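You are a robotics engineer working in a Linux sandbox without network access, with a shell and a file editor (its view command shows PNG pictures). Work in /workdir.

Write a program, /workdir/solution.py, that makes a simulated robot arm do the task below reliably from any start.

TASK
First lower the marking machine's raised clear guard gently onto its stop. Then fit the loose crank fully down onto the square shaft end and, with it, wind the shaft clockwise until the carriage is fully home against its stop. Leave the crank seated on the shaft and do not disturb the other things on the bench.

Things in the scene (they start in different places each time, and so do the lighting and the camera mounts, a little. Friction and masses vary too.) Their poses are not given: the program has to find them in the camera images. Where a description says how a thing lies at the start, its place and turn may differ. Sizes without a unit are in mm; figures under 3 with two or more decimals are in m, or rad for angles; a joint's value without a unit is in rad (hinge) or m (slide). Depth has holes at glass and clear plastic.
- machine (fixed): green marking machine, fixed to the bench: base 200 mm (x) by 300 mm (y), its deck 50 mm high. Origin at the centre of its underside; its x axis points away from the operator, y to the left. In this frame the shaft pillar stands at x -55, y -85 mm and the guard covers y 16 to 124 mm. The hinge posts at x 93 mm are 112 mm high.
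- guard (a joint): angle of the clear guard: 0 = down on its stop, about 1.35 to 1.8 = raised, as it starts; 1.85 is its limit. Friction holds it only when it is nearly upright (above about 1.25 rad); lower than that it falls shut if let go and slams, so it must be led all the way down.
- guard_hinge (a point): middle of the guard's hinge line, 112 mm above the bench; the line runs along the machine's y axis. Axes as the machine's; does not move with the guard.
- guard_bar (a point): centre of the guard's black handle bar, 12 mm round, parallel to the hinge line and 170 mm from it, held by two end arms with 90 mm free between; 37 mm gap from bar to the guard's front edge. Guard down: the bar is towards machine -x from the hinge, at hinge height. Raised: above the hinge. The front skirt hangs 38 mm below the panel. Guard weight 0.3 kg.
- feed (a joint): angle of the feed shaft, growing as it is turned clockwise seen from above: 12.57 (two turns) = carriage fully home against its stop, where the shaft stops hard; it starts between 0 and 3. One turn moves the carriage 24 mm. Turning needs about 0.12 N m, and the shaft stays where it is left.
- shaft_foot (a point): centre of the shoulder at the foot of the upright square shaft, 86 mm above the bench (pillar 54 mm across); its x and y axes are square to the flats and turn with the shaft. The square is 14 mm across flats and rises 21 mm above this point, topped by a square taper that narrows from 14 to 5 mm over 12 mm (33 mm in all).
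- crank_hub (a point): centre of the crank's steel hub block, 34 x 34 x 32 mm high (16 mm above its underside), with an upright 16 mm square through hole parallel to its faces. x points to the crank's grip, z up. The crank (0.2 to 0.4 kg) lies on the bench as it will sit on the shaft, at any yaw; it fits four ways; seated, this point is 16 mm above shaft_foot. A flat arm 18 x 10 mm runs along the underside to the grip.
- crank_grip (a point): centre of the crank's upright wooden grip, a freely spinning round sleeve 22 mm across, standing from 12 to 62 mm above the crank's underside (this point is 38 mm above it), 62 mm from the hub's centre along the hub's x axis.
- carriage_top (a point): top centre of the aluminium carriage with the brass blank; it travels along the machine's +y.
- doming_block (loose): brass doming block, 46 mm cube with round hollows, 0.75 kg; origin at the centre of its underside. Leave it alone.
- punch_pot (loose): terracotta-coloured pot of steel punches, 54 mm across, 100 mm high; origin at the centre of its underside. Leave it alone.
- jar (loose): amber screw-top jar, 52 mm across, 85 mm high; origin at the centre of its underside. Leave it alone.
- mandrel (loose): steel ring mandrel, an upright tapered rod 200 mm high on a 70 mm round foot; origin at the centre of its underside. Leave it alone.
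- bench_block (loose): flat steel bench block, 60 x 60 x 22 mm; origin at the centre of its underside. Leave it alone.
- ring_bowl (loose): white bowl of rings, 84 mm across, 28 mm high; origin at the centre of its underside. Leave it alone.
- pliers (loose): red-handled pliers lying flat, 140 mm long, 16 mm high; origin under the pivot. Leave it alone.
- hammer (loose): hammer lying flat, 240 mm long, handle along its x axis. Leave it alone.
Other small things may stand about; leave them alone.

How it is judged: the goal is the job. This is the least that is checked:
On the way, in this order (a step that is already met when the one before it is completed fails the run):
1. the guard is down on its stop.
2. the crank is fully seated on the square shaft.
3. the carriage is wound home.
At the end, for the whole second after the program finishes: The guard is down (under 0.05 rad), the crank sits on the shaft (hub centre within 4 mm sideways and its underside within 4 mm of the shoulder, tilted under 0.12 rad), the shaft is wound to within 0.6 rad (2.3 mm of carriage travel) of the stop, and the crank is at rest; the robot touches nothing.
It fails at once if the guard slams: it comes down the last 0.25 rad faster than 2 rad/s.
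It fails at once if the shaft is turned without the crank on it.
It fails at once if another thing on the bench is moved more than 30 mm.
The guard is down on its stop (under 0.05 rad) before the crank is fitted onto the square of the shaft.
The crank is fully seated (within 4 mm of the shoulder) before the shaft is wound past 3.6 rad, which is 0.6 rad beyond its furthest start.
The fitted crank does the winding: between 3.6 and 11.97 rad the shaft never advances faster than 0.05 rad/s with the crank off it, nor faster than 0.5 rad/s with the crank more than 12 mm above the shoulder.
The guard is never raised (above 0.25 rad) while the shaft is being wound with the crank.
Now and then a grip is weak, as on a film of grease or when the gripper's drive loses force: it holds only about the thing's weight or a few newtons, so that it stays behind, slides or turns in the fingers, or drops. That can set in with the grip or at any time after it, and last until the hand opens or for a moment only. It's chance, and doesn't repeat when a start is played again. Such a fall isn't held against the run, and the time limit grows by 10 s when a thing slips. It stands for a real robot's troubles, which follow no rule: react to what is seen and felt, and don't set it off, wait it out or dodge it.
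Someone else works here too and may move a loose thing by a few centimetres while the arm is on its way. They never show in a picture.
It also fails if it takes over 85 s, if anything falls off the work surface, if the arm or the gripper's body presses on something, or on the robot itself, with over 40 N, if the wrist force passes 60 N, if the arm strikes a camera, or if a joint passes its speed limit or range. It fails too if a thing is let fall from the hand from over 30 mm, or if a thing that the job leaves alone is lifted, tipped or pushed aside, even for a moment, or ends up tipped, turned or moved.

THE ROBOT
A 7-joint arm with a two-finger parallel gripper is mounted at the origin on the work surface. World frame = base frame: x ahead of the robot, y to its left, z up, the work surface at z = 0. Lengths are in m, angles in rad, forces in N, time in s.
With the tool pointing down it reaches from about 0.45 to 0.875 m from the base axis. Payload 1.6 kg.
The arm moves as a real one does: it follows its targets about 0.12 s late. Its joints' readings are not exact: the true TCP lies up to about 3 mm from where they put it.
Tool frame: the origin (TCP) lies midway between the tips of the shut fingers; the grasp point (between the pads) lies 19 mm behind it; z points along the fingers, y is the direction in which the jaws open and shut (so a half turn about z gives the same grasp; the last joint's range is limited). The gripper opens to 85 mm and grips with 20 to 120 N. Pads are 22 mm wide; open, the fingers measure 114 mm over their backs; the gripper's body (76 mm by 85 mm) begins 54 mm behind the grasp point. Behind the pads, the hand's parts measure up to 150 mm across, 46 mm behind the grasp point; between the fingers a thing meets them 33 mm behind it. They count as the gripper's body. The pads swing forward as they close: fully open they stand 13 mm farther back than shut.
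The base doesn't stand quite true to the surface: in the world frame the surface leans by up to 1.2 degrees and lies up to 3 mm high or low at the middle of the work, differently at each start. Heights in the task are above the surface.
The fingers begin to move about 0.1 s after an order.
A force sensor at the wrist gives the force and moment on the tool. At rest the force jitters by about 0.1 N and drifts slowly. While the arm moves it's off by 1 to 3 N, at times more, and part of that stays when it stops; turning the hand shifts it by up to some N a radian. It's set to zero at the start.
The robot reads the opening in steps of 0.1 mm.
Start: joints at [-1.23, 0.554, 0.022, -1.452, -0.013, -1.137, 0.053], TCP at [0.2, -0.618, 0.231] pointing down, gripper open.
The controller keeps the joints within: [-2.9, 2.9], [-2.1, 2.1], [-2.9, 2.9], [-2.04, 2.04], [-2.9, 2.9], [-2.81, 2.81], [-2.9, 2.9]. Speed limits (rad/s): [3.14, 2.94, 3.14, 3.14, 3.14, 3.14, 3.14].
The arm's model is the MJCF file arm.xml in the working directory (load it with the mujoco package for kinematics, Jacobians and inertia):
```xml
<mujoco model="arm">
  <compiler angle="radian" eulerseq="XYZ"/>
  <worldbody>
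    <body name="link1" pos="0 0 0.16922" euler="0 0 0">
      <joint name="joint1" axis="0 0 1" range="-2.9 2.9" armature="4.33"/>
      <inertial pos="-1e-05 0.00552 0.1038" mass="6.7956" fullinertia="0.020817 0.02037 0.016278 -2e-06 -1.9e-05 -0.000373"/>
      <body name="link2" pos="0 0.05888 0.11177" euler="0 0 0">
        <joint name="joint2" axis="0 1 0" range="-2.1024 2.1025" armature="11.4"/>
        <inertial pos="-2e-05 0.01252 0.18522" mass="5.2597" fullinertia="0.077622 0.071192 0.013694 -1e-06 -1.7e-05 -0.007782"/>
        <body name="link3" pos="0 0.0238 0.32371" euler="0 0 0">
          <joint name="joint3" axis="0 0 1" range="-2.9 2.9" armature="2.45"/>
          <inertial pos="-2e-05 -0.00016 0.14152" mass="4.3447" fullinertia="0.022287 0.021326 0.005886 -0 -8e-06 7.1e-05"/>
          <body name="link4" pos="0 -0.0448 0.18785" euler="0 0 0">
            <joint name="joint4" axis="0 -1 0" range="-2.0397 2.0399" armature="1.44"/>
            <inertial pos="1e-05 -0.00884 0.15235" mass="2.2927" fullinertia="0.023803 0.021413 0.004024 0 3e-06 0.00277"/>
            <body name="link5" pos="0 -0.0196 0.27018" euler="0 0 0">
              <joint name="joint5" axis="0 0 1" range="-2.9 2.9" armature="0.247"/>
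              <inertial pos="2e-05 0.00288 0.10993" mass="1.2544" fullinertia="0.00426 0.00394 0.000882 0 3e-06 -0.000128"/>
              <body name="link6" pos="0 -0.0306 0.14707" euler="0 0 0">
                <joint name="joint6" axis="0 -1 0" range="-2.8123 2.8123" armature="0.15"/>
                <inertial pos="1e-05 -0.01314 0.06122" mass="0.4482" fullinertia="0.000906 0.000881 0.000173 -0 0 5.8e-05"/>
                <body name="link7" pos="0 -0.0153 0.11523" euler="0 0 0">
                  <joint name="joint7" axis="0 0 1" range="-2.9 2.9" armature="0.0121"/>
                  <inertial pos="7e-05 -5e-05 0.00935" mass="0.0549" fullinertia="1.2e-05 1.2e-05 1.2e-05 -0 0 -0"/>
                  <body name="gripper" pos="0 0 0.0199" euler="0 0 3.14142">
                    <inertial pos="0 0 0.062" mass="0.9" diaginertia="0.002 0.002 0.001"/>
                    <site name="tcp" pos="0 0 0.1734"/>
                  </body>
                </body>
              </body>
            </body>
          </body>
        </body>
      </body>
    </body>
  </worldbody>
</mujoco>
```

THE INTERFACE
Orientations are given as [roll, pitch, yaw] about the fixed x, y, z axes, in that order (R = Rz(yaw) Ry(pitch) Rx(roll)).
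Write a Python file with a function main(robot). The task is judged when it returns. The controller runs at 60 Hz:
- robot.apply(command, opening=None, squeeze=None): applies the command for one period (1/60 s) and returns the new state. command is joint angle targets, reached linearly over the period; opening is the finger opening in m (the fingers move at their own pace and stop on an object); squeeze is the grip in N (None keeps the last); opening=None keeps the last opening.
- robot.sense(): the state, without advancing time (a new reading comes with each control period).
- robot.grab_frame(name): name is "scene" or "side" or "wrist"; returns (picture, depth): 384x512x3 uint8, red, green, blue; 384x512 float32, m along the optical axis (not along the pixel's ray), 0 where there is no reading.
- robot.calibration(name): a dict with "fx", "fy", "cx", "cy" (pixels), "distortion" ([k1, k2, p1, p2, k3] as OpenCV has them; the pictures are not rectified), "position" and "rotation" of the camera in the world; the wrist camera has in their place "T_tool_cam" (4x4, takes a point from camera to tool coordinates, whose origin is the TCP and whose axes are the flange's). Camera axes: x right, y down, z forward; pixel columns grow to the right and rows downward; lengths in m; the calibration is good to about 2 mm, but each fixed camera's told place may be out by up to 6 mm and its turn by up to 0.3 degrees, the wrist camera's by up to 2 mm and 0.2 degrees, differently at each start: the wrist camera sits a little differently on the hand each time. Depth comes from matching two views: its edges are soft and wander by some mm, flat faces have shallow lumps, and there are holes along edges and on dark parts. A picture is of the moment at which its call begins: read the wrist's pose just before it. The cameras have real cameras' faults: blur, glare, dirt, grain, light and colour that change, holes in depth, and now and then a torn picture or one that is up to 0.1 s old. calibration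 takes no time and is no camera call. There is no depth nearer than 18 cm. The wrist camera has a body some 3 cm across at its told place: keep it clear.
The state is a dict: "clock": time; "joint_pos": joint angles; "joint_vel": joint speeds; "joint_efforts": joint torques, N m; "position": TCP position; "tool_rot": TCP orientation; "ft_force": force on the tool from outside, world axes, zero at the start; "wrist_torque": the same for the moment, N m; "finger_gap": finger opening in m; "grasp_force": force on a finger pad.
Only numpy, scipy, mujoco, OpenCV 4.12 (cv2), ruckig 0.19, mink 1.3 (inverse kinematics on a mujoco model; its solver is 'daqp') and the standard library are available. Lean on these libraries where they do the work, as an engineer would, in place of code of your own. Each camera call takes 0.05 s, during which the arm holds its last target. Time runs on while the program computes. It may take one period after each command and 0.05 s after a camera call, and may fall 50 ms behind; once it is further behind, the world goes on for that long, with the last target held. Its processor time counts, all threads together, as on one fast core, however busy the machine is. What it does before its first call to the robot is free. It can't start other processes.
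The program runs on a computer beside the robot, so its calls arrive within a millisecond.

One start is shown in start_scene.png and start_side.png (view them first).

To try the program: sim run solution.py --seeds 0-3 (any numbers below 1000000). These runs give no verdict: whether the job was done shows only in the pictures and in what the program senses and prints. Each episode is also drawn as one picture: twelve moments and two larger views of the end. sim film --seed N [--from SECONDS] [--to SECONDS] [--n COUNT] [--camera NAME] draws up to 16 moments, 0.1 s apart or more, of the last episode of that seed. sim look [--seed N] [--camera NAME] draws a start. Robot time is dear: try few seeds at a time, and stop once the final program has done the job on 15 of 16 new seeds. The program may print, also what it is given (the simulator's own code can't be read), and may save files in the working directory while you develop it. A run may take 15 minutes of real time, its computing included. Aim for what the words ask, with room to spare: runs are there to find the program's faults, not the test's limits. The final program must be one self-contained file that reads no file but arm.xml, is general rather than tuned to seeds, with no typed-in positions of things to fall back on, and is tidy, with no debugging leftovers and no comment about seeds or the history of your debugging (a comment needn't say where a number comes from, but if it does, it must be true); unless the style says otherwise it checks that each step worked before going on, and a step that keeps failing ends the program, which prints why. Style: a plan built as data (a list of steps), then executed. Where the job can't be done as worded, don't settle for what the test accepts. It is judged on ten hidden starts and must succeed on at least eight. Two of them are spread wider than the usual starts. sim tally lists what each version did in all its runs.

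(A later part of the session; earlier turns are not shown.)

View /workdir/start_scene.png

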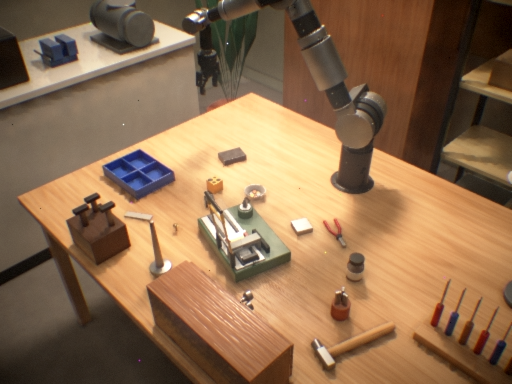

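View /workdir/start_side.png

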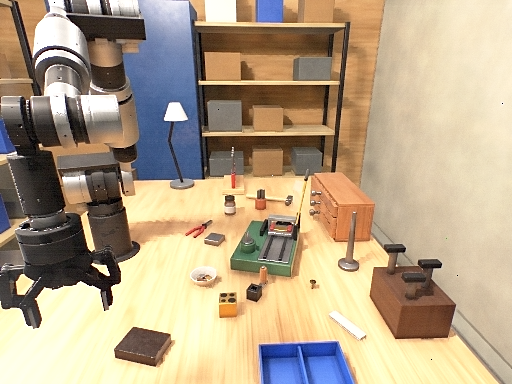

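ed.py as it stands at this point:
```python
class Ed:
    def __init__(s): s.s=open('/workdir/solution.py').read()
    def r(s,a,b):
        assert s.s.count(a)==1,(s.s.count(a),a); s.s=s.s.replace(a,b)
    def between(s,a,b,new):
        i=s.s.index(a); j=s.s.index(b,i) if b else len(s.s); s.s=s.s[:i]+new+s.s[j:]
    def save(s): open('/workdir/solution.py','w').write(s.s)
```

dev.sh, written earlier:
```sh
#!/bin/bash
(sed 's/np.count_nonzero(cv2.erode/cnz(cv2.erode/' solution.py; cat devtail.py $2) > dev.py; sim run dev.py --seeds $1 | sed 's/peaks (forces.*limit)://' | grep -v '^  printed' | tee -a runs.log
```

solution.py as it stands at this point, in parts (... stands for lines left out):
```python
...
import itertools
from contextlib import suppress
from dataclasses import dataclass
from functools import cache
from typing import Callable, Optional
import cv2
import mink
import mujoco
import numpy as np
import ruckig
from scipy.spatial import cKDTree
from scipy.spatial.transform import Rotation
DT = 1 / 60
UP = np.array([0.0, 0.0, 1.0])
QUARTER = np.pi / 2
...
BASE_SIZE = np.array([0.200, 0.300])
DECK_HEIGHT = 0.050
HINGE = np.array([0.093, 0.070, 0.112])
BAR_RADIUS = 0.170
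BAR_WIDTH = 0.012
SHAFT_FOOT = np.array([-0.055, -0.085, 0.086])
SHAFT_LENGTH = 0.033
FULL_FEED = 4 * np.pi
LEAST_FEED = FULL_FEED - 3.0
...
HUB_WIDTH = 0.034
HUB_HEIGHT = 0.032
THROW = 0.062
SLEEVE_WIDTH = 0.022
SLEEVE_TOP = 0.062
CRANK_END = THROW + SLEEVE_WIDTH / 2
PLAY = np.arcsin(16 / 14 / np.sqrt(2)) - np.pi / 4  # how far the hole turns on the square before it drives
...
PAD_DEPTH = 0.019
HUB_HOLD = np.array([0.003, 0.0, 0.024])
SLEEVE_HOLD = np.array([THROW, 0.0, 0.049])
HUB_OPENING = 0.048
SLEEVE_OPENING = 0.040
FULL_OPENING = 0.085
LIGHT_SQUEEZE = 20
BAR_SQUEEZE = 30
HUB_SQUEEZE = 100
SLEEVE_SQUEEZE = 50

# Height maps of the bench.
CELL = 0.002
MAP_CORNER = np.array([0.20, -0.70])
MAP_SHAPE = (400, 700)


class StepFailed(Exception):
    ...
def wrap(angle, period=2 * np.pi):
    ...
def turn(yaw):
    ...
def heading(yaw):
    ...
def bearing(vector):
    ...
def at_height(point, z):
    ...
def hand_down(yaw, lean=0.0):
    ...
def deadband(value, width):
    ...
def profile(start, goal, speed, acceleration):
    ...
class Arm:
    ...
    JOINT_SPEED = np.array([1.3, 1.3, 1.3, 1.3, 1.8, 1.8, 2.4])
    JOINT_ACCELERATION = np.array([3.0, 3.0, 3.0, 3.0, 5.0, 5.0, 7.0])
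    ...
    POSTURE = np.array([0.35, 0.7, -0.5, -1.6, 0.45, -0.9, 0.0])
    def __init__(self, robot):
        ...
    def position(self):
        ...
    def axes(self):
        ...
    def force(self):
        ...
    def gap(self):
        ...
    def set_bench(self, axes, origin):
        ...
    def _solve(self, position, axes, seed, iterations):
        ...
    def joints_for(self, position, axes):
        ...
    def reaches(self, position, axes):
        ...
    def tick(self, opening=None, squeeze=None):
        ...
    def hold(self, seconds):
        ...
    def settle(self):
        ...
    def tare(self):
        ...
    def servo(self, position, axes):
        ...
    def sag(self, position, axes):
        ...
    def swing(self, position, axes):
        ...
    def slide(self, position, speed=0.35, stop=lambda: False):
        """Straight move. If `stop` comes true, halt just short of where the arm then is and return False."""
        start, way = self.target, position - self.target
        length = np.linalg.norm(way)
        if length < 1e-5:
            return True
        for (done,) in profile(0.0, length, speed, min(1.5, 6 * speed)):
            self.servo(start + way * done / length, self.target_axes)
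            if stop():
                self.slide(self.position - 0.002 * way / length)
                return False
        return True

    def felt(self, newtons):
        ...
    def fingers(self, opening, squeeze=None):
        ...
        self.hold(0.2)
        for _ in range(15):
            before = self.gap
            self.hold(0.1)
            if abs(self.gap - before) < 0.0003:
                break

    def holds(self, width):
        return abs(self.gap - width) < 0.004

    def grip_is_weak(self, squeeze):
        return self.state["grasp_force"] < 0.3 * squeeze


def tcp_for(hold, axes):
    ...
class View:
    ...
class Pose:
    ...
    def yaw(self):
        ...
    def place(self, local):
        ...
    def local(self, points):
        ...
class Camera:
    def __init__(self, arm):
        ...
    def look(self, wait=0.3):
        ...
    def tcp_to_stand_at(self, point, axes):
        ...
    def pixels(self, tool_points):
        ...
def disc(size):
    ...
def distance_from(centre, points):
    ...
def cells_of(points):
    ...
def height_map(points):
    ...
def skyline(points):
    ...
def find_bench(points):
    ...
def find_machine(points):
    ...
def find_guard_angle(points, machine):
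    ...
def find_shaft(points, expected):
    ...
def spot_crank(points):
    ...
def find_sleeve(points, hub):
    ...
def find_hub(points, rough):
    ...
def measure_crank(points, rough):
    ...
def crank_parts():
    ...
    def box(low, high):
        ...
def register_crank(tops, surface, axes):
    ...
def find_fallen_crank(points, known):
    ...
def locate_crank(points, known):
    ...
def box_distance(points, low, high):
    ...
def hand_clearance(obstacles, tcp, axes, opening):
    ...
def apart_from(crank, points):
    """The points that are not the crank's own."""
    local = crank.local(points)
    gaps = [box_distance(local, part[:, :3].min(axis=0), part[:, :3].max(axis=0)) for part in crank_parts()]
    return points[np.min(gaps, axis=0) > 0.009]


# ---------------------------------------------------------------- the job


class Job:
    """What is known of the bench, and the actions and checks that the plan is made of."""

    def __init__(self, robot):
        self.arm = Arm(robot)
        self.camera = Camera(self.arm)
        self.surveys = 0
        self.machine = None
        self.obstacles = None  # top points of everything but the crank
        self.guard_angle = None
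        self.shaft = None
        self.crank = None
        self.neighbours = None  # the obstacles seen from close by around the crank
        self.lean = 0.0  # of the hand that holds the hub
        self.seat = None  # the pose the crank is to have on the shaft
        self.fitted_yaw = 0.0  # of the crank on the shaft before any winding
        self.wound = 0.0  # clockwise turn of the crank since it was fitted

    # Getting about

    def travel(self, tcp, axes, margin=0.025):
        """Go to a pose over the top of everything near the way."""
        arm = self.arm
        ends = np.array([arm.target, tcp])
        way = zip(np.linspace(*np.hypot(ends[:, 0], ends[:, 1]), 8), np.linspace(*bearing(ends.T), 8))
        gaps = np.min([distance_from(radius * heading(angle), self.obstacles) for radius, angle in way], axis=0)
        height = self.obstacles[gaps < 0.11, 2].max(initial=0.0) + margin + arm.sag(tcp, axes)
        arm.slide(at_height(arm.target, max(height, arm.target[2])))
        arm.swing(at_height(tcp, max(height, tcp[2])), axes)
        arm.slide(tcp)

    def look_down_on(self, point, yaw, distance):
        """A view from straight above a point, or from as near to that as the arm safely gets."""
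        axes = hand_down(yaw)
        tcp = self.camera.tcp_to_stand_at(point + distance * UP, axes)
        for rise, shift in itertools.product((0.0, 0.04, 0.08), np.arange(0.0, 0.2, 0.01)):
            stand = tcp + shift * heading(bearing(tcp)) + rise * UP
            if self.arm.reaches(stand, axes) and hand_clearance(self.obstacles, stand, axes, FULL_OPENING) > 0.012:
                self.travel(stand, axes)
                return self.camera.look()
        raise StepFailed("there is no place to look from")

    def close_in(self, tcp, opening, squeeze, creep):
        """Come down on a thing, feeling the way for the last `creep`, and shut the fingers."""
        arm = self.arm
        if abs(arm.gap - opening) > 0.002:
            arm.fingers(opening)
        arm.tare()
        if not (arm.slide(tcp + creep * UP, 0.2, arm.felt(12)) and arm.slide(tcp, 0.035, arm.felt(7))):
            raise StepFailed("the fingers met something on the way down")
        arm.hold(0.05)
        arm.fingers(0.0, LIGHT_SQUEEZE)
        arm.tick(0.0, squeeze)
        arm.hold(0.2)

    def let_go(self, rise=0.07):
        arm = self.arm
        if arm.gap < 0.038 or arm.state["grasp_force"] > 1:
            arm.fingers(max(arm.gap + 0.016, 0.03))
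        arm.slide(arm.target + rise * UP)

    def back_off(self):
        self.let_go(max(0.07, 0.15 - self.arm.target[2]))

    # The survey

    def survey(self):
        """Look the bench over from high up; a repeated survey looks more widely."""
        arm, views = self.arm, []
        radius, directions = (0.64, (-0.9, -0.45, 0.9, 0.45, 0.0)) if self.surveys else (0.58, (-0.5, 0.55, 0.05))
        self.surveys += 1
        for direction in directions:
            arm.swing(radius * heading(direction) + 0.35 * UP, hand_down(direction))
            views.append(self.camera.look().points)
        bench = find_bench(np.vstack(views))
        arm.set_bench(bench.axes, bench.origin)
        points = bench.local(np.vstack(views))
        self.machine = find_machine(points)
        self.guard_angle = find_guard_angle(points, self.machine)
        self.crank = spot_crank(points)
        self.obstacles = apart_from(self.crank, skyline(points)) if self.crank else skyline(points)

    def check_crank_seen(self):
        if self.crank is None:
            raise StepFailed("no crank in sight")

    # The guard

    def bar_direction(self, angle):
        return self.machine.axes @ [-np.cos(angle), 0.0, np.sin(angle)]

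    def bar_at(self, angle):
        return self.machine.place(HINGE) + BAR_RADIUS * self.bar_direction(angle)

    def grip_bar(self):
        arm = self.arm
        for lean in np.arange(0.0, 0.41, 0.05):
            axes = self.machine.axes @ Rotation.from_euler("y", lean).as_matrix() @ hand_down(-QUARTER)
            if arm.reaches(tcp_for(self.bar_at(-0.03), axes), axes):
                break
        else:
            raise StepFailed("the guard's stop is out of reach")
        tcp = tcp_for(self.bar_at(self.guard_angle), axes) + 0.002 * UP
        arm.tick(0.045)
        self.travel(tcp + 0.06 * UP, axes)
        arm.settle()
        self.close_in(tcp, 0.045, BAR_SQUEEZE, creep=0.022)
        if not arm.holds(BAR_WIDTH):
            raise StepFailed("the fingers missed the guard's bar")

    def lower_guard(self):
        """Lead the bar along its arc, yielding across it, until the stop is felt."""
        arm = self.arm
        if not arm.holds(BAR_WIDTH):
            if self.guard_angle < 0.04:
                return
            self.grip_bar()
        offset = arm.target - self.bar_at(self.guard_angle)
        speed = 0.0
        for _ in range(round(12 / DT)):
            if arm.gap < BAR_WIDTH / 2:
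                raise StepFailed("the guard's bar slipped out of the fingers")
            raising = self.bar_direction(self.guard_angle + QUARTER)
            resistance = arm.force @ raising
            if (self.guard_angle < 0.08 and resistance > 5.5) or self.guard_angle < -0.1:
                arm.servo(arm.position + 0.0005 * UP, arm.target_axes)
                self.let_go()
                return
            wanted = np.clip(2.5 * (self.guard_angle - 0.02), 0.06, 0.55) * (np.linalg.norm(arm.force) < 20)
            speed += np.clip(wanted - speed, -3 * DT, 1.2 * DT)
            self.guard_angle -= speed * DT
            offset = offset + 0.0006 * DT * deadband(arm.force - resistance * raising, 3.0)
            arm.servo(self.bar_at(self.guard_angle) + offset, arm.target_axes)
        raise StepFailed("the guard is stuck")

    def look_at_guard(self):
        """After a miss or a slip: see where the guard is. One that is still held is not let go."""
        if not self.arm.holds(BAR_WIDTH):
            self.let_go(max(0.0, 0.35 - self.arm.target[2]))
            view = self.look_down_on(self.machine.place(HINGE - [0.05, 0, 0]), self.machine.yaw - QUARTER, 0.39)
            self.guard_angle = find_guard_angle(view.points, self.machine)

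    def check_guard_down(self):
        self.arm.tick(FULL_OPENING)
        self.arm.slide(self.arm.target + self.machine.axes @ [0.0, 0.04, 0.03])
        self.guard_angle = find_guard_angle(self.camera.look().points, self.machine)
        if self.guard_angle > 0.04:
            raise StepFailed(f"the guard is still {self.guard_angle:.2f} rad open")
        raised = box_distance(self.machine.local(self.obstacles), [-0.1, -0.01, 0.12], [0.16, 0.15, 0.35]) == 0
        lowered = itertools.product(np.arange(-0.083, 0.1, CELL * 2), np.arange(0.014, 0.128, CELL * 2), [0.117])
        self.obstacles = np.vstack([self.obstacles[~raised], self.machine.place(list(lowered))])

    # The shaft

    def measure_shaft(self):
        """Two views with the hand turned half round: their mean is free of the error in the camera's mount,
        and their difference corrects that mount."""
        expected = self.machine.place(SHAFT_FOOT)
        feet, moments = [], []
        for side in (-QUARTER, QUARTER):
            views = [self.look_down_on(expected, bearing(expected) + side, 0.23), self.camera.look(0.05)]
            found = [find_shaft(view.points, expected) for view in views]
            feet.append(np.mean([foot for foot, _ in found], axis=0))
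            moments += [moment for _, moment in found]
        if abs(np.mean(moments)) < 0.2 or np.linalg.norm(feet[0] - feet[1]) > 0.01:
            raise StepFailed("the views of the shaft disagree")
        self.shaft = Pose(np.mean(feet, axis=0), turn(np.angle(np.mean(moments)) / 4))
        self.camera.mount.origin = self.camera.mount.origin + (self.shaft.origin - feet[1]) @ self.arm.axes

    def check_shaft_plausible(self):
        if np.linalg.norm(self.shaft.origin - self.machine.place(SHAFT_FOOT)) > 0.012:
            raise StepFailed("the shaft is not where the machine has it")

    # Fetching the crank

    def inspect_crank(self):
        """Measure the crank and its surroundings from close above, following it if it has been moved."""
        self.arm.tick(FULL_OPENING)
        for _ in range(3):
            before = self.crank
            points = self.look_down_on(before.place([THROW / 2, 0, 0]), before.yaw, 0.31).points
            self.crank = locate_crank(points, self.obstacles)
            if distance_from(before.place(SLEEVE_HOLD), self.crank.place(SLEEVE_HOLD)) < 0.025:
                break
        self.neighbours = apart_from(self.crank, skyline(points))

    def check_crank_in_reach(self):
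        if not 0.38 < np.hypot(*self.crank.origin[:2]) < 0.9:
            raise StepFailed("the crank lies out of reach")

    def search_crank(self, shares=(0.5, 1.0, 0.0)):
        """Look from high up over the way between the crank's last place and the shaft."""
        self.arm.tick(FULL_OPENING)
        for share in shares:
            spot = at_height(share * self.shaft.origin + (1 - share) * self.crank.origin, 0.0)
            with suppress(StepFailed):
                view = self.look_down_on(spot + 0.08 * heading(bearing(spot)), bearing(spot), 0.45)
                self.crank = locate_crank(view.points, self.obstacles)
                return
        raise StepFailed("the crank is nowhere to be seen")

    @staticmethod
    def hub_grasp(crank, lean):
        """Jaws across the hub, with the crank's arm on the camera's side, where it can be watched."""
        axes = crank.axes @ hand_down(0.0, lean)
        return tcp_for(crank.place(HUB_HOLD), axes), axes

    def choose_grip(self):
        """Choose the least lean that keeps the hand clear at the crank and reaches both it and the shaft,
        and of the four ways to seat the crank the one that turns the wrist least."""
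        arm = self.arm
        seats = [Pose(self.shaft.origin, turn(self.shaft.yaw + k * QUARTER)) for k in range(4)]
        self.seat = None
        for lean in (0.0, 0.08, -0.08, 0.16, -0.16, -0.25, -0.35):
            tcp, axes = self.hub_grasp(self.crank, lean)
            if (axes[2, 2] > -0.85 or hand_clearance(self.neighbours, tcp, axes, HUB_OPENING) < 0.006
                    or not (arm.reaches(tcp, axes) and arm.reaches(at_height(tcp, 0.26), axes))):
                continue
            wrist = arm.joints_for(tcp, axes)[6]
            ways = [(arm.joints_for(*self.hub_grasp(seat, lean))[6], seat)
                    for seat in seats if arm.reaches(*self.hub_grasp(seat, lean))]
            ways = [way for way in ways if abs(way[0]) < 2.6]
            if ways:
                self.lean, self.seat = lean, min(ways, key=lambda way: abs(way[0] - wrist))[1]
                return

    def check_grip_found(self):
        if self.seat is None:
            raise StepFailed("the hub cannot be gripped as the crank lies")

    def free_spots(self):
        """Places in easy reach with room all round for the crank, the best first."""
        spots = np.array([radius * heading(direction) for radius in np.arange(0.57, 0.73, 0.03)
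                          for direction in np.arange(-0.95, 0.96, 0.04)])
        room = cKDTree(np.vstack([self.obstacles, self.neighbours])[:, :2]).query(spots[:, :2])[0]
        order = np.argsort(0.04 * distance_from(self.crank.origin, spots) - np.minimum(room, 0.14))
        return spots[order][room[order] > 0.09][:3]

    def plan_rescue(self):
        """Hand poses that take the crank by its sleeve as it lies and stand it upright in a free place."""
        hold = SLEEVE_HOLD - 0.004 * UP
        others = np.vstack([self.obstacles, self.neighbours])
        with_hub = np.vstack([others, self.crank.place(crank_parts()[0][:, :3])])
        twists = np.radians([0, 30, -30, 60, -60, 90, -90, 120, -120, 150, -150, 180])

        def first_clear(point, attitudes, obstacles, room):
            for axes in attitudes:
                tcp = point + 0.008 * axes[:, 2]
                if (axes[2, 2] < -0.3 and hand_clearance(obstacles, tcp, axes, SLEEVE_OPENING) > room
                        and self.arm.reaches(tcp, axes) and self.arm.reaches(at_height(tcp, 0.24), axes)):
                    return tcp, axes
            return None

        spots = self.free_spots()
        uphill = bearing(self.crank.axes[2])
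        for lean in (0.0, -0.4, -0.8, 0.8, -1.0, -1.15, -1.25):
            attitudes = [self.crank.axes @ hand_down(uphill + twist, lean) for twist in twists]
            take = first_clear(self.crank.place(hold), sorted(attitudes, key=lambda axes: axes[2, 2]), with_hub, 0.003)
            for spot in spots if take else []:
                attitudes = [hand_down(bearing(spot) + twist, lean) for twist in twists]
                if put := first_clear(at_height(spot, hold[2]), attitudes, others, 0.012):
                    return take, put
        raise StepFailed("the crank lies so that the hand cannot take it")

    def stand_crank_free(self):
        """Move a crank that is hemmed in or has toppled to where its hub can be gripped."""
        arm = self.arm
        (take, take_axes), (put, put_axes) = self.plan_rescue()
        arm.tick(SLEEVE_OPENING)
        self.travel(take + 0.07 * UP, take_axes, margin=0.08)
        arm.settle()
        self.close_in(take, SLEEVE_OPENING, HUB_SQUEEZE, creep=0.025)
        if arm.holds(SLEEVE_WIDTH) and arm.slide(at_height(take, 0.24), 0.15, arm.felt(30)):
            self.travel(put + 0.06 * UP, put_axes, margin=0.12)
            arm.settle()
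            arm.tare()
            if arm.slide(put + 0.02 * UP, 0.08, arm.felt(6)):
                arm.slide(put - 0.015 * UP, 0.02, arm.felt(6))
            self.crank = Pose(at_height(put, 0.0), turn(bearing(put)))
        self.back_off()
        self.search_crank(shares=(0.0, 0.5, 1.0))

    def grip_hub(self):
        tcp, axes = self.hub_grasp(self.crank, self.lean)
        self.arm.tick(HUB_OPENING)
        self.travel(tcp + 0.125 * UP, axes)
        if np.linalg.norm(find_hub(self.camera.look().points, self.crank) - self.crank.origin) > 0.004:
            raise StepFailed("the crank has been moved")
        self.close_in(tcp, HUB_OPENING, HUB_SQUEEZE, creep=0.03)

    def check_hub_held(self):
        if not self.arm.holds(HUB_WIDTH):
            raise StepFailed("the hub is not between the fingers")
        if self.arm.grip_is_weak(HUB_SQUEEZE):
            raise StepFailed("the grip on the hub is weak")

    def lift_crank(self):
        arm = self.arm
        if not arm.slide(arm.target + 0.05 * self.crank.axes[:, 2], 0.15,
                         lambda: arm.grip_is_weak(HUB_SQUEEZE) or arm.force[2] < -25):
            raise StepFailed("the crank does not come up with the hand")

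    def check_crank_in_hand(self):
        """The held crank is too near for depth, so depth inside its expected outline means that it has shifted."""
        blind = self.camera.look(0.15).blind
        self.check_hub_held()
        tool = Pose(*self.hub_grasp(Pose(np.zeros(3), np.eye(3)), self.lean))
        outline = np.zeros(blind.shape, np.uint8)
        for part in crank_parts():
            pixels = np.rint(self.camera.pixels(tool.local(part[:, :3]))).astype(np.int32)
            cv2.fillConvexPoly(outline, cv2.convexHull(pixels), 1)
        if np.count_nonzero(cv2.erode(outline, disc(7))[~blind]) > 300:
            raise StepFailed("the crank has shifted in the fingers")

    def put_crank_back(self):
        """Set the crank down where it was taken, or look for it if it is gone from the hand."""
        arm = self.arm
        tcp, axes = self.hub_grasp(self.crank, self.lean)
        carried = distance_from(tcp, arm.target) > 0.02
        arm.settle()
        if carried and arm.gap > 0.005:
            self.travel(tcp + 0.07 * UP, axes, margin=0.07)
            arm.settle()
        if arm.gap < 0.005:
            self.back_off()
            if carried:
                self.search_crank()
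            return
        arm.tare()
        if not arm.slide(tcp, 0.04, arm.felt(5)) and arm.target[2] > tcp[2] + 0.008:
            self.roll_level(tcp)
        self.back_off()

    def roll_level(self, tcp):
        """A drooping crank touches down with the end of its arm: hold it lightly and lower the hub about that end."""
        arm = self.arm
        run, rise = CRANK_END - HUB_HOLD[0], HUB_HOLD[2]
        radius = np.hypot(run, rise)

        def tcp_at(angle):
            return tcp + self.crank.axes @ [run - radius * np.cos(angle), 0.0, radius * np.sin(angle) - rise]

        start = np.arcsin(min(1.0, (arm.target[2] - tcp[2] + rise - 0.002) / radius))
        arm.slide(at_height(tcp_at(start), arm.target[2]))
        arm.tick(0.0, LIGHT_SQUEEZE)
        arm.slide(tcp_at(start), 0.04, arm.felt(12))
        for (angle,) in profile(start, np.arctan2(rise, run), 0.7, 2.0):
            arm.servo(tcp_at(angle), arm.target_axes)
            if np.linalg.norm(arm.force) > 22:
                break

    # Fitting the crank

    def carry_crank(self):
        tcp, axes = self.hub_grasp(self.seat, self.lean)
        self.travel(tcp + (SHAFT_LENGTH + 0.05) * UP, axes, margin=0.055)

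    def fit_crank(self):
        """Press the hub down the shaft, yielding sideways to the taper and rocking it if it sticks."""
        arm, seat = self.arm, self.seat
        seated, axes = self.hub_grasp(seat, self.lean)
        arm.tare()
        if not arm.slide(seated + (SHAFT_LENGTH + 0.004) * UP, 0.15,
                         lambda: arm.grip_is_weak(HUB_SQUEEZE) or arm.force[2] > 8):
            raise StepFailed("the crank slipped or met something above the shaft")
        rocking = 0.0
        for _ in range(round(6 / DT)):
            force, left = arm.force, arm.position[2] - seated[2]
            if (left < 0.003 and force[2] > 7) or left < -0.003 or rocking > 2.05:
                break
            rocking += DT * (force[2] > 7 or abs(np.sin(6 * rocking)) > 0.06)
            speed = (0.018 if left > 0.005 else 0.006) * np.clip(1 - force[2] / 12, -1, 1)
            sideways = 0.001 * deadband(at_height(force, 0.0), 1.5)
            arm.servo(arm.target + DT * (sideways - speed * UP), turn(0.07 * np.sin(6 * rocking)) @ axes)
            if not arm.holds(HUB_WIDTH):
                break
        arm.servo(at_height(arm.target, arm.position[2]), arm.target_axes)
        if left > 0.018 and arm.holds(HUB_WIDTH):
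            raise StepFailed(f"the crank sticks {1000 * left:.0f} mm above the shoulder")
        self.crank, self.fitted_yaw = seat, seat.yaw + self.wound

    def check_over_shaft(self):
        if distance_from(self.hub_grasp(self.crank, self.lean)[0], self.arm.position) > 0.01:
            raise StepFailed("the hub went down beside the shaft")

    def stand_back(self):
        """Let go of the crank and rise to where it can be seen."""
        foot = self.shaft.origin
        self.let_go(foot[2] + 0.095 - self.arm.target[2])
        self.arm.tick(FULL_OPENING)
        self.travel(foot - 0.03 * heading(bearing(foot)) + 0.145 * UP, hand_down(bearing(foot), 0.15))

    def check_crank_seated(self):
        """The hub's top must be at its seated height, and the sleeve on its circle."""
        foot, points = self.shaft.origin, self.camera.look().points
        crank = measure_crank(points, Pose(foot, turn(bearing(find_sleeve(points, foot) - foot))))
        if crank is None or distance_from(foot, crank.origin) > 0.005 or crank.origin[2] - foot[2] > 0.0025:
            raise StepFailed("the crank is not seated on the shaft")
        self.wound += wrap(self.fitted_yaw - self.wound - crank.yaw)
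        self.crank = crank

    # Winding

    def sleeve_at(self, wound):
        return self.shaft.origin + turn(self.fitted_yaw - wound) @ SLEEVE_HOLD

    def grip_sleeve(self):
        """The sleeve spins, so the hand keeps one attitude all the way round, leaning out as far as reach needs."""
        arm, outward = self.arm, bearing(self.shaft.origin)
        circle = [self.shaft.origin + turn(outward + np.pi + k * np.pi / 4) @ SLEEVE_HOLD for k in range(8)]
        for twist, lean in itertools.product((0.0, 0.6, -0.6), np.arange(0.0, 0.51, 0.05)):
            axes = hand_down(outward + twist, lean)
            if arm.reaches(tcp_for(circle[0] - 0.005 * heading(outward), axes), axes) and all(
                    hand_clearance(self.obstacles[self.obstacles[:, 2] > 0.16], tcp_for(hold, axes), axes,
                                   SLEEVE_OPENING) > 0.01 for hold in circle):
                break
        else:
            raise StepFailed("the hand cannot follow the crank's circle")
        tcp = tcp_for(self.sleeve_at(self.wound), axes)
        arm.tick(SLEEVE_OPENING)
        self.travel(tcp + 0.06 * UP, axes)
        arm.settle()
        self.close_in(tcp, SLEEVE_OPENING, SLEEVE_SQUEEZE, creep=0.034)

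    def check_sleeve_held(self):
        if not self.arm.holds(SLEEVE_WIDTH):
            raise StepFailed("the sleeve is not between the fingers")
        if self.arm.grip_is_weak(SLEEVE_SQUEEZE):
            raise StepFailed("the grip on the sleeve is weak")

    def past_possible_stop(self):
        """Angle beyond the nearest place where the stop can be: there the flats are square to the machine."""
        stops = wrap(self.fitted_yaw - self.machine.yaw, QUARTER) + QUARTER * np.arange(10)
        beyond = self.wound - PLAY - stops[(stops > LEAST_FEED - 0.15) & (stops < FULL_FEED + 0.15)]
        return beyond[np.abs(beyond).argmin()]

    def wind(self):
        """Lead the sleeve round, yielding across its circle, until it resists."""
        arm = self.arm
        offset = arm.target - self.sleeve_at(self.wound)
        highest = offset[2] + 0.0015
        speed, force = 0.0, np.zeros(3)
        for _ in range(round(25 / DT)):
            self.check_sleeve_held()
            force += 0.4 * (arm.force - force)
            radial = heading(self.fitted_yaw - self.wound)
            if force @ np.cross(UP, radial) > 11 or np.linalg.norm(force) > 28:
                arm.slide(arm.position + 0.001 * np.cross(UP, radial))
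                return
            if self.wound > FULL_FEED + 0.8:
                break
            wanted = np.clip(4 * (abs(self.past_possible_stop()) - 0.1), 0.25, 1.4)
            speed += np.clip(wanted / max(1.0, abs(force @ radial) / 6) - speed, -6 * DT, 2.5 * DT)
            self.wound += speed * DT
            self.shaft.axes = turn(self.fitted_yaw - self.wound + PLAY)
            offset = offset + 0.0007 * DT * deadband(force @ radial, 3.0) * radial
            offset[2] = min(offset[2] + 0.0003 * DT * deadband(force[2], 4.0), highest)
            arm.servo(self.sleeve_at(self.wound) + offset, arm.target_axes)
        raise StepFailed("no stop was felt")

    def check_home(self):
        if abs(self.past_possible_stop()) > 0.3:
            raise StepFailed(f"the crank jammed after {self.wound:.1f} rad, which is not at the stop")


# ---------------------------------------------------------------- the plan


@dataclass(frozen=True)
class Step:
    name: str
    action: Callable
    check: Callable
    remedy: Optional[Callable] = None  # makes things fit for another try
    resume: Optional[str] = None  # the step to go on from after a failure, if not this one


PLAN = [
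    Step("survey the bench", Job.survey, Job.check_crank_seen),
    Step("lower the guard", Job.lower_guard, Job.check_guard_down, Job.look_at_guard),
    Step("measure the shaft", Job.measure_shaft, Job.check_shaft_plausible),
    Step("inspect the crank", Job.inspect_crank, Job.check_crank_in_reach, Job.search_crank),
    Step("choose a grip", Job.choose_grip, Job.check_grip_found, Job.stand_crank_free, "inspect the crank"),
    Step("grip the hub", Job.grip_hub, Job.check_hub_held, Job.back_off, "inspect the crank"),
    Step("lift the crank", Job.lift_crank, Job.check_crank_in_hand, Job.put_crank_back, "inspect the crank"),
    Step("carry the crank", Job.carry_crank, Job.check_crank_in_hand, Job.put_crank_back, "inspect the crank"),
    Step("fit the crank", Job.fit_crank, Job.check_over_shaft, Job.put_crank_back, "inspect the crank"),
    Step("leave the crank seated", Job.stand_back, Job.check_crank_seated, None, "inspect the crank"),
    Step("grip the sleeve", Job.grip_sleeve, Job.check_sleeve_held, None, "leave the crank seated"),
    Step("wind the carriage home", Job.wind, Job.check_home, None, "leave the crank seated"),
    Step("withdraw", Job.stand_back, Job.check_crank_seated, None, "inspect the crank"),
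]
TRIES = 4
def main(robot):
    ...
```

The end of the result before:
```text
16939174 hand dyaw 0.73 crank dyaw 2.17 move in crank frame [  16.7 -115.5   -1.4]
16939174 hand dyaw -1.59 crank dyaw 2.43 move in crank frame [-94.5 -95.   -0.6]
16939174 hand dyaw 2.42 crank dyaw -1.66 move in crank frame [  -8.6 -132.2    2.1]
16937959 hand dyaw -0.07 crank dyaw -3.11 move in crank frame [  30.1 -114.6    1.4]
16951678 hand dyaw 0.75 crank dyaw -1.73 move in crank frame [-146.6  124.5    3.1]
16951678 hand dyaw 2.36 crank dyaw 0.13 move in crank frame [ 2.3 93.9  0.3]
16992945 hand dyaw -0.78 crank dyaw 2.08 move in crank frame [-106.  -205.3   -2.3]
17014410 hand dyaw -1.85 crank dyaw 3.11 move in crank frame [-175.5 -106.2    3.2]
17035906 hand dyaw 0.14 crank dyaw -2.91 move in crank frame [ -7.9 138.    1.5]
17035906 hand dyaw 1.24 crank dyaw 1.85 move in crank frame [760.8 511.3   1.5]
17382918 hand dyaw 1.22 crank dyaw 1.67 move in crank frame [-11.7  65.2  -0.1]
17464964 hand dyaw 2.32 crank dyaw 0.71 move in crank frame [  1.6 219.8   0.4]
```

```bash
cd /workdir; python3 - <<'E'
from ed import Ed
e=Ed()
e.r('''halt just short of where the arm then is and return False."""''','''halt and return False; a halt never lowers the hand."""''')
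e.r('''                self.slide(self.position - 0.002 * way / length)
''','''                if way[2] < 0:
                    self.servo(self.target + np.clip(self.position[2] - self.target[2], 0, 0.003) * UP, self.target_axes)
                    self.slide(self.position + 0.001 * UP)
''')
e.r("SLEEVE_SQUEEZE = 50\n","SLEEVE_SQUEEZE = 50\nTOUCH_SPEED = 0.014  # for going down where something may be in the way: the arm is stiff and stops late\n")
e.r("< 0.3 * squeeze","< 0.5 * squeeze")
e.between("    def close_in","    def let_go",'''    def close_in(self, tcp, opening, squeeze, overlap):
        """Come down around a thing, feeling the way past its top, `overlap` above the goal, and grip it."""
        arm = self.arm
        if abs(arm.gap - opening) > 0.002:
            arm.fingers(opening)
        arm.tare()
        for height, speed, limit in ((overlap + 0.004, 0.2, 12), (overlap - 0.005, TOUCH_SPEED, 7), (0.0, 0.06, 7)):
            if not arm.slide(tcp + height * UP, speed, arm.felt(limit)):
                raise StepFailed("the fingers met something on the way down")
        arm.hold(0.05)
        arm.clasp(squeeze)
        if arm.gap > 0.005 and arm.grip_is_weak(squeeze):
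            arm.fingers(opening)
            arm.clasp(squeeze)

''')
e.r('''    def holds(self''','''    def clasp(self, squeeze):
        self.fingers(0.0, LIGHT_SQUEEZE)
        self.tick(0.0, squeeze)
        self.hold(0.2)

    def holds(self''')
e.r("BAR_SQUEEZE, creep=0.022","BAR_SQUEEZE, overlap=0.02")
e.r("HUB_SQUEEZE, creep=0.03)","HUB_SQUEEZE, overlap=0.024)")
e.r("SLEEVE_SQUEEZE, creep=0.034","SLEEVE_SQUEEZE, overlap=0.031")
e.r("(0.018 if left > 0.005 else 0.006)","(TOUCH_SPEED if left > 0.004 else TOUCH_SPEED / 2)")
e.r("arm.slide(tcp, 0.04, arm.felt(5))","arm.slide(tcp, TOUCH_SPEED, arm.felt(5))")
e.r("arm.slide(tcp_at(start), 0.04,","arm.slide(tcp_at(start), TOUCH_SPEED,")
e.r("self.travel(tcp + 0.07 * UP, axes, margin=0.07)","self.travel(tcp + 0.065 * UP, axes, margin=0.07)")
e.r('''    def free_spots''','''    def plan_tow(self):
        """A hand pose on the sleeve and a short pull, roughly along the crank's arm, that frees the hub; or None."""
        crank, things = self.crank, self.neighbours
        if crank.axes[2, 2] < 0.99 or crank.origin[2] > 0.006:
            return None

        def room_around(pose):
            half = HUB_WIDTH / 2
            return box_distance(pose.local(things)[:, :2], [-half, -half], [CRANK_END, half]).min(initial=1.0)

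        hold, least_room = crank.place(SLEEVE_HOLD), min(0.015, room_around(crank) - 0.001)
        for length, veer in itertools.product((0.03, 0.045, 0.06, 0.08), (0.0, 0.2, -0.2, 0.4, -0.4)):
            pull = length * heading(crank.yaw + veer)
            way = []
            for share in (0.25, 0.5, 0.75, 1.0):
                trailing = turn(crank.yaw + veer * (1 - np.exp(-share * length / THROW)))
                way.append(Pose(hold + share * pull - trailing @ SLEEVE_HOLD, trailing))
            grasp = self.hub_grasp(way[-1], 0.0)
            if (min(map(room_around, way)) < least_room or hand_clearance(things, *grasp, HUB_OPENING) < 0.013
                    or not self.arm.reaches(*grasp)):
                continue
            for twist in (0.0, 0.5, -0.5, 1.0, -1.0, 1.5, -1.5):
                axes = hand_down(crank.yaw + twist)
                tcp = tcp_for(hold, axes)
                if all(hand_clearance(things, tcp + share * pull, axes, SLEEVE_OPENING) > 0.008
                       and self.arm.reaches(tcp + share * pull, axes) for share in (0.0, 0.5, 1.0)):
                    return tcp, axes, pull
        return None

    def tow_crank(self, tcp, axes, pull):
        arm = self.arm
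        self.take_sleeve(tcp, axes, SLEEVE_SQUEEZE)
        if arm.holds(SLEEVE_WIDTH):
            arm.slide(tcp + 0.0015 * UP, TOUCH_SPEED)
            arm.slide(arm.target + pull, 0.04, lambda: arm.felt(12)() or arm.grip_is_weak(SLEEVE_SQUEEZE))
            arm.slide(arm.target - 0.0025 * UP, TOUCH_SPEED, arm.felt(6))
            self.crank = Pose(self.crank.origin + at_height(arm.target - tcp, 0.0), self.crank.axes)
        self.back_off()

    def take_sleeve(self, tcp, axes, squeeze, margin=0.025):
        self.arm.tick(SLEEVE_OPENING)
        self.travel(tcp + 0.06 * UP, axes, margin)
        self.arm.settle()
        self.close_in(tcp, SLEEVE_OPENING, squeeze, overlap=0.031)

    def free_spots''')
e.between("    def stand_crank_free","    def grip_hub",'''    def stand_crank_free(self):
        arm = self.arm
        (take, take_axes), (put, put_axes) = self.plan_rescue()
        self.take_sleeve(take, take_axes, HUB_SQUEEZE, margin=0.06)
        if arm.holds(SLEEVE_WIDTH) and arm.slide(take + 0.1 * UP, 0.1, arm.felt(30)):
            self.travel(put + 0.07 * UP, put_axes, margin=0.11)
            arm.settle()
            arm.tare()
            if arm.slide(put + 0.025 * UP, 0.04, arm.felt(6)):
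                arm.slide(put - 0.012 * UP, TOUCH_SPEED, arm.felt(8))
            self.crank = Pose(at_height(put, 0.0), turn(bearing(put)))
        self.back_off()
        self.search_crank(shares=(0.0, 0.5, 1.0))

    def make_room(self):
        """Move a crank that is hemmed in or has toppled so that its hub can be gripped."""
        tow = self.plan_tow()
        if tow:
            self.tow_crank(*tow)
        else:
            self.stand_crank_free()

''')
e.between("        tcp = tcp_for(self.sleeve_at(self.wound), axes)","    def check_sleeve_held",'''        self.take_sleeve(tcp_for(self.sleeve_at(self.wound), axes), axes, SLEEVE_SQUEEZE)

''')
e.save()
E
./dev.sh 11; ./dev.sh 13; ./dev.sh 16;  ./dev.sh 19-25
```

```text
seed 11: ran (49.02 s, 0.17 s of it while the program computed)
   {'wrist_N': 14.97, 'joint_speed': 0.73}
    Done: the guard is down, the crank is seated and the carriage is home.
    survey@4.8 F5  | lower_guard@14.3 F18 a=-0.003 | check_guard_down@15.2 F2 a=-0.015 | measure_shaft@18.6 F3  | inspect_crank@19.9 F5  | check_grip_found@19.9 F0 lean=0.0 clr=24 rs=0.484 | grip_hub@23.8 F14  | lift_crank@24.4 F5  | check_crank_in_hand@24.6 F3 px=[16] | carry_crank@26.3 F6  | check_crank_in_hand@26.4 F4 px=[12] | fit_crank@30.2 F13 off=[ 0.1  0.  -0.3] | stand_back@32.5 F13  | check_crank_seated@32.8 F1 d=[ 1.9  0.4 -0.5] | grip_sleeve@36.5 F3  | wind@45.7 F15 w=10.16 past=0.20 | stand_back@47.3 F10  | check_crank_seated@47.6 F1 d=[ 1.3 -0.1 -0.6]
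    data/r_17784520.pkl
seed 11 drawn, picture: /workdir/pics/film_32_11.png
1 run
seed 13: ran (65.62 s, 0.2 s of it while the program computed)
   {'wrist_N': 14.5, 'joint_speed': 0.73}; upsets: ['crank was moved 32 mm at 18.5 s']
    Could not choose a grip: the hub cannot be gripped as the crank lies.
    Done: the guard is down, the crank is seated and the carriage is home.
    survey@4.8 F5  | lower_guard@14.6 F16 a=-0.027 | check_guard_down@15.4 F2 a=0.004 | measure_shaft@18.9 F3  | inspect_crank@21.8 F4  | check_grip_found@21.8 F0 lean=0.0 clr=0 rs=0.525 | stand_crank_free@35.6 F16  | inspect_crank@36.9 F3  | check_grip_found@36.9 F0 lean=0.0 clr=39 rs=0.525 | grip_hub@40.9 F13  | lift_crank@41.6 F4  | check_crank_in_hand@41.7 F3 px=[6] | carry_crank@43.5 F6  | check_crank_in_hand@43.6 F3 px=[1] | fit_crank@47.5 F12 off=[ 0.  -0.1 -0.9] | stand_back@49.2 F12  | check_crank_seated@49.5 F2 d=[ 0.7  0.5 -0.7] | grip_sleeve@53.3 F4  | wind@62.1 F15 w=9.97 past=0.14 | stand_back@63.9 F11  | check_crank_seated@64.2 F2 d=[ 1.1  0.2 -0.8]
    data/r_17889224.pkl
seed 13 drawn, picture: /workdir/pics/film_33_13.png
1 run
seed 16: ran (72.08 s, 0.21 s of it while the program computed)
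   {'wrist_N': 16.38, 'joint_speed': 0.73}; upsets: ['crank was moved 20 mm at 20.7 s']
    Could not choose a grip: the hub cannot be gripped as the crank lies.
    Done: the guard is down, the crank is seated and the carriage is home.
    survey@4.8 F6  | lower_guard@14.8 F18 a=-0.013 | check_guard_down@15.6 F2 a=-0.006 | measure_shaft@19.1 F3  | inspect_crank@21.7 F4  | check_grip_found@21.7 F0 lean=0.0 clr=4 rs=0.521 | stand_crank_free@35.9 F18  | inspect_crank@37.9 F4  | check_grip_found@37.9 F0 lean=0.0 clr=11 rs=0.521 | grip_hub@42.6 F16  | lift_crank@43.2 F5  | check_crank_in_hand@43.4 F4 px=[3] | carry_crank@45.7 F6  | check_crank_in_hand@45.8 F5 px=[2] | fit_crank@49.7 F11 off=[ 0.1  0.  -0.7] | stand_back@52.0 F12  | check_crank_seated@52.3 F1 d=[ 1.5 -0.1 -0.5] | grip_sleeve@56.1 F3  | wind@68.7 F16 w=12.85 past=0.18 | stand_back@70.3 F11  | check_crank_seated@70.6 F1 d=[ 2.   0.2 -0.6]
    data/r_17998826.pkl
seed 16 drawn, picture: /workdir/pics/film_34_16.png
1 run
seed 19: ran (52.03 s, 0.22 s of it while the program computed)
   {'wrist_N': 15.9, 'joint_speed': 0.73}
    Done: the guard is down, the crank is seated and the carriage is home.
    survey@4.8 F5  | lower_guard@14.9 F18 a=-0.030 | check_guard_down@15.8 F2 a=-0.002 | measure_shaft@19.2 F3  | inspect_crank@21.9 F3  | check_grip_found@21.9 F0 lean=0.0 clr=59 rs=0.495 | grip_hub@26.0 F13  | lift_crank@26.6 F5  | check_crank_in_hand@26.8 F3 px=[0] | carry_crank@28.5 F6  | check_crank_in_hand@28.7 F3 px=[0] | fit_crank@32.5 F13 off=[ 0.1 -0.  -0.9] | stand_back@35.0 F15  | check_crank_seated@35.3 F1 d=[ 1.4  0.6 -0.7] | grip_sleeve@39.1 F2  | wind@48.7 F14 w=10.74 past=0.15 | stand_back@50.3 F10  | check_crank_seated@50.6 F2 d=[ 1.4 -0.2 -0.6]
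    data/r_18086601.pkl
seed 20: ran (71.71 s, 0.24 s of it while the program computed)
   {'wrist_N': 19.23, 'joint_speed': 0.73}; upsets: ['crank was moved 26 mm at 18.3 s']
    Could not choose a grip: the hub cannot be gripped as the crank lies.
    Done: the guard is down, the crank is seated and the carriage is home.
    survey@4.8 F4  | lower_guard@14.7 F21 a=-0.017 | check_guard_down@15.5 F2 a=-0.003 | measure_shaft@19.1 F4  | inspect_crank@22.2 F3  | check_grip_found@22.2 F0 lean=0.0 clr=0 rs=0.517 | stand_crank_free@36.4 F24  | inspect_crank@38.3 F5  | check_grip_found@38.3 F0 lean=0.0 clr=53 rs=0.517 | grip_hub@42.4 F17  | lift_crank@43.0 F5  | check_crank_in_hand@43.2 F4 px=[39] | carry_crank@45.6 F7  | check_crank_in_hand@45.7 F4 px=[27] | fit_crank@49.6 F13 off=[ 0.  -0.1 -0.8] | stand_back@51.8 F13  | check_crank_seated@52.1 F1 d=[ 1.2  0.8 -0.5] | grip_sleeve@55.8 F4  | wind@68.4 F16 w=12.67 past=0.17 | stand_back@69.9 F12  | check_crank_seated@70.2 F3 d=[ 1.6  0.3 -0.5]
    data/r_18122283.pkl
seed 21: ran (49.23 s, 0.19 s of it while the program computed)
   {'wrist_N': 14.0, 'joint_speed': 0.73}
    Done: the guard is down, the crank is seated and the carriage is home.
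    survey@4.8 F5  | lower_guard@14.8 F16 a=-0.011 | check_guard_down@15.7 F2 a=0.001 | measure_shaft@19.1 F3  | inspect_crank@20.9 F3  | check_grip_found@20.9 F0 lean=0.0 clr=59 rs=0.515 | grip_hub@24.9 F13  | lift_crank@25.5 F5  | check_crank_in_hand@25.7 F3 px=[0] | carry_crank@27.3 F5  | check_crank_in_hand@27.4 F4 px=[0] | fit_crank@31.3 F11 off=[ 0.1 -0.  -0.8] | stand_back@33.0 F11  | check_crank_seated@33.2 F1 d=[ 1.4  1.2 -0.6] | grip_sleeve@37.0 F3  | wind@45.8 F14 w=9.85 past=0.13 | stand_back@47.5 F12  | check_crank_seated@47.8 F1 d=[ 1.2  0.4 -0.6]
    data/r_18082637.pkl
seed 22: ran (49.49 s, 0.16 s of it while the program computed)
   {'wrist_N': 17.07, 'joint_speed': 0.73}
    Done: the guard is down, the crank is seated and the carriage is home.
    survey@4.8 F4  | lower_guard@14.5 F19 a=-0.010 | check_guard_down@15.4 F2 a=-0.008 | measure_shaft@18.9 F3  | inspect_crank@20.1 F3  | check_grip_found@20.1 F0 lean=0.0 clr=41 rs=0.534 | grip_hub@24.0 F14  | lift_crank@24.7 F5  | check_crank_in_hand@24.8 F4 px=[2] | carry_crank@26.5 F8  | check_crank_in_hand@26.6 F5 px=[0] | fit_crank@30.5 F10 off=[ 0.  -0.1 -0.7] | stand_back@32.9 F10  | check_crank_seated@33.2 F1 d=[ 2.1 -0.7 -0.6] | grip_sleeve@37.0 F3  | wind@46.2 F17 w=9.95 past=0.21 | stand_back@47.8 F11  | check_crank_seated@48.1 F1 d=[ 1.3  0.2 -0.5]
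    data/r_18083371.pkl
seed 23: ran (52.14 s, 0.12 s of it while the program computed)
   {'wrist_N': 15.48, 'joint_speed': 0.73}; upsets: ['crank was moved 27 mm at 19.4 s']
    Done: the guard is down, the crank is seated and the carriage is home.
    survey@4.8 F5  | lower_guard@14.7 F17 a=-0.003 | check_guard_down@15.5 F3 a=-0.002 | measure_shaft@19.0 F4  | inspect_crank@22.3 F5  | check_grip_found@22.3 F0 lean=0.0 clr=78 rs=0.512 | grip_hub@26.4 F15  | lift_crank@27.0 F5  | check_crank_in_hand@27.1 F4 px=[39] | carry_crank@28.9 F6  | check_crank_in_hand@29.0 F4 px=[40] | fit_crank@32.8 F12 off=[ 0.  -0.  -0.8] | stand_back@35.5 F13  | check_crank_seated@35.8 F2 d=[ 1.8  0.2 -0.7] | grip_sleeve@39.6 F2  | wind@48.9 F14 w=10.30 past=0.15 | stand_back@50.5 F9  | check_crank_seated@50.8 F3 d=[ 1.5  0.3 -0.6]
    data/r_18174917.pkl
seed 24: ran (53.13 s, 0.17 s of it while the program computed)
   {'wrist_N': 17.03, 'joint_speed': 0.73}; upsets: ['crank was moved 35 mm at 21.0 s']
    Done: the guard is down, the crank is seated and the carriage is home.
    survey@4.8 F6  | lower_guard@15.2 F20 a=-0.043 | check_guard_down@16.0 F2 a=0.000 | measure_shaft@19.6 F3  | inspect_crank@22.9 F4  | check_grip_found@22.9 F0 lean=0.0 clr=24 rs=0.519 | grip_hub@27.0 F12  | lift_crank@27.6 F4  | check_crank_in_hand@27.8 F3 px=[18] | carry_crank@29.7 F6  | check_crank_in_hand@29.9 F4 px=[6] | fit_crank@33.8 F11 off=[ 0.  -0.1 -1. ] | stand_back@35.9 F11  | check_crank_seated@36.2 F1 d=[ 1.4  0.8 -0.6] | grip_sleeve@40.0 F3  | wind@49.8 F13 w=11.15 past=0.15 | stand_back@51.4 F5  | check_crank_seated@51.7 F2 d=[ 1.1 -0.1 -0.6]
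    data/r_18177612.pkl
seed 25: ran (52.33 s, 0.15 s of it while the program computed)
   {'wrist_N': 16.89, 'joint_speed': 0.73}
    Done: the guard is down, the crank is seated and the carriage is home.
    survey@4.8 F4  | lower_guard@14.1 F19 a=-0.005 | check_guard_down@15.0 F2 a=-0.006 | measure_shaft@18.5 F3  | inspect_crank@20.0 F4  | check_grip_found@20.0 F0 lean=0.0 clr=60 rs=0.513 | grip_hub@24.0 F14  | lift_crank@24.6 F4  | check_crank_in_hand@24.8 F3 px=[9] | carry_crank@26.6 F6  | check_crank_in_hand@26.8 F4 px=[14] | fit_crank@30.6 F11 off=[ 0.1  0.  -0.6] | stand_back@32.7 F10  | check_crank_seated@33.0 F1 d=[ 1.3 -0.1 -0.6] | grip_sleeve@36.7 F3  | wind@49.0 F17 w=12.34 past=0.18 | stand_back@50.6 F13  | check_crank_seated@50.9 F2 d=[ 1.7  0.7 -0.7]
    data/r_18183980.pkl
seed 19 drawn, picture: /workdir/pics/film_41_19.png
seed 20 drawn, picture: /workdir/pics/film_41_20.png
seed 21 drawn, picture: /workdir/pics/film_41_21.png
seed 22 drawn, picture: /workdir/pics/film_41_22.png
seed 23 drawn, picture: /workdir/pics/film_41_23.png
seed 24 drawn, picture: /workdir/pics/film_41_24.png
seed 25 drawn, picture: /workdir/pics/film_41_25.png
7 run
```

```bash
cd /workdir; sed -i 's/Job.check_grip_found, Job.stand_crank_free/Job.check_grip_found, Job.make_room/' solution.py
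mkhook(){ cat > $1 <<E
FAULTS=$2
def hook(tl):
    t0=Arm.tick; st={'n':None,'f':None}
    def tick(a,*x):
        if st['n'] is None and FAULTS and tl and tl[-1].startswith(FAULTS[0][0]): st['n']=0; st['f']=FAULTS.pop(0)
        if st['n'] is not None:
            st['n']+=1; _,at,dur,op,sq=st['f']
            if st['n']==at: x=(op,sq)
            if st['n']==at+dur: x=(0.,sq) if a.state['grasp_force']>=0 and sq==100 else x; st['n']=None
        t0(a,*x)
    Arm.tick=tick
E
}
mkhook h1.py "[('check_crank_in_hand',40,7,.0338,100),('grip_sleeve',200,3,.03,50)]"
mkhook h2.py "[('check_crank_in_hand',25,40,.0340,100)]"
./dev.sh 20; ./dev.sh 21 h1.py; ./dev.sh 22 h2.py
```

```text
seed 20: ran (69.64 s, 0.21 s of it while the program computed)
   {'wrist_N': 18.13, 'joint_speed': 0.73}; upsets: ['crank was moved 26 mm at 18.3 s']
    Could not choose a grip: the hub cannot be gripped as the crank lies.
    Done: the guard is down, the crank is seated and the carriage is home.
    survey@4.8 F4  | lower_guard@14.6 F21 a=-0.018 | check_guard_down@15.5 F2 a=-0.003 | measure_shaft@19.0 F4  | inspect_crank@22.2 F3  | check_grip_found@22.2 F0 lean=0.0 clr=0 rs=0.517 | make_room@36.4 F23  | inspect_crank@37.6 F4  | check_grip_found@37.6 F0 lean=0.0 clr=53 rs=0.517 | grip_hub@41.5 F11  | lift_crank@42.2 F4  | check_crank_in_hand@42.3 F3 px=[103] | carry_crank@44.0 F6  | check_crank_in_hand@44.2 F3 px=[114] | fit_crank@48.1 F11 off=[-0.2  0.  -0.7] | stand_back@49.7 F13  | check_crank_seated@50.0 F2 d=[ 1.7  0.7 -0.5] | grip_sleeve@53.8 F3  | wind@66.3 F13 w=12.65 past=0.15 | stand_back@67.9 F5  | check_crank_seated@68.2 F2 d=[ 1.1  0.4 -0.4]
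    data/r_18303683.pkl
seed 20 drawn, picture: /workdir/pics/film_42_20.png
1 run
seed 21: ran (55.42 s, 0.2 s of it while the program computed)
   {'wrist_N': 15.0, 'joint_speed': 0.73}
    Could not wind the carriage home: the grip on the sleeve is weak.
    Done: the guard is down, the crank is seated and the carriage is home.
    survey@4.8 F5  | lower_guard@14.9 F17 a=-0.012 | check_guard_down@15.7 F2 a=0.001 | measure_shaft@19.2 F3  | inspect_crank@20.9 F3  | check_grip_found@20.9 F0 lean=0.0 clr=60 rs=0.515 | grip_hub@24.9 F13  | lift_crank@25.5 F5  | check_crank_in_hand@25.7 F3 px=[0] | carry_crank@27.3 F5  | check_crank_in_hand@27.4 F3 px=[0] | fit_crank@31.3 F11 off=[ 0.1 -0.  -0.7] | stand_back@32.9 F11  | check_crank_seated@33.2 F1 d=[ 1.   1.  -0.6] | grip_sleeve@37.0 F3  | wind@40.4 F6 w=4.44 past=-5.31 | stand_back@41.9 F3  | check_crank_seated@42.2 F1 d=[ 1.4  0.9 -0.7] | grip_sleeve@46.1 F2  | wind@52.0 F15 w=9.93 past=0.18 | stand_back@53.7 F6  | check_crank_seated@54.0 F1 d=[ 1.1  0.3 -0.6]
    data/r_18404056.pkl
seed 21 drawn, picture: /workdir/pics/film_43_21.png
1 run
seed 22: ran (61.46 s, 0.17 s of it while the program computed)
   {'wrist_N': 17.07, 'joint_speed': 0.73}
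    Could not carry the crank: the hub is not between the fingers.
    Done: the guard is down, the crank is seated and the carriage is home.
    survey@4.8 F4  | lower_guard@14.5 F19 a=-0.010 | check_guard_down@15.4 F2 a=-0.008 | measure_shaft@18.9 F3  | inspect_crank@20.1 F3  | check_grip_found@20.1 F0 lean=0.0 clr=41 rs=0.534 | grip_hub@24.0 F14  | lift_crank@24.7 F5  | check_crank_in_hand@24.8 F4 px=[2] | carry_crank@26.5 F7  | check_crank_in_hand@26.6 F2 px=[2] | put_crank_back@29.6 F3  | inspect_crank@31.2 F3  | check_grip_found@31.2 F0 lean=0.0 clr=38 rs=0.534 | grip_hub@36.0 F15  | lift_crank@36.7 F5  | check_crank_in_hand@36.8 F3 px=[7] | carry_crank@38.5 F7  | check_crank_in_hand@38.6 F5 px=[2] | fit_crank@42.4 F6 off=[ 0.1 -0.  -0.3] | stand_back@44.9 F7  | check_crank_seated@45.2 F1 d=[ 2.3 -0.4 -0.5] | grip_sleeve@49.0 F3  | wind@58.1 F16 w=9.94 past=0.20 | stand_back@59.7 F11  | check_crank_seated@60.0 F2 d=[ 1.5  0.2 -0.5]
    data/r_18514021.pkl
seed 22 drawn, picture: /workdir/pics/film_44_22.png
1 run
```

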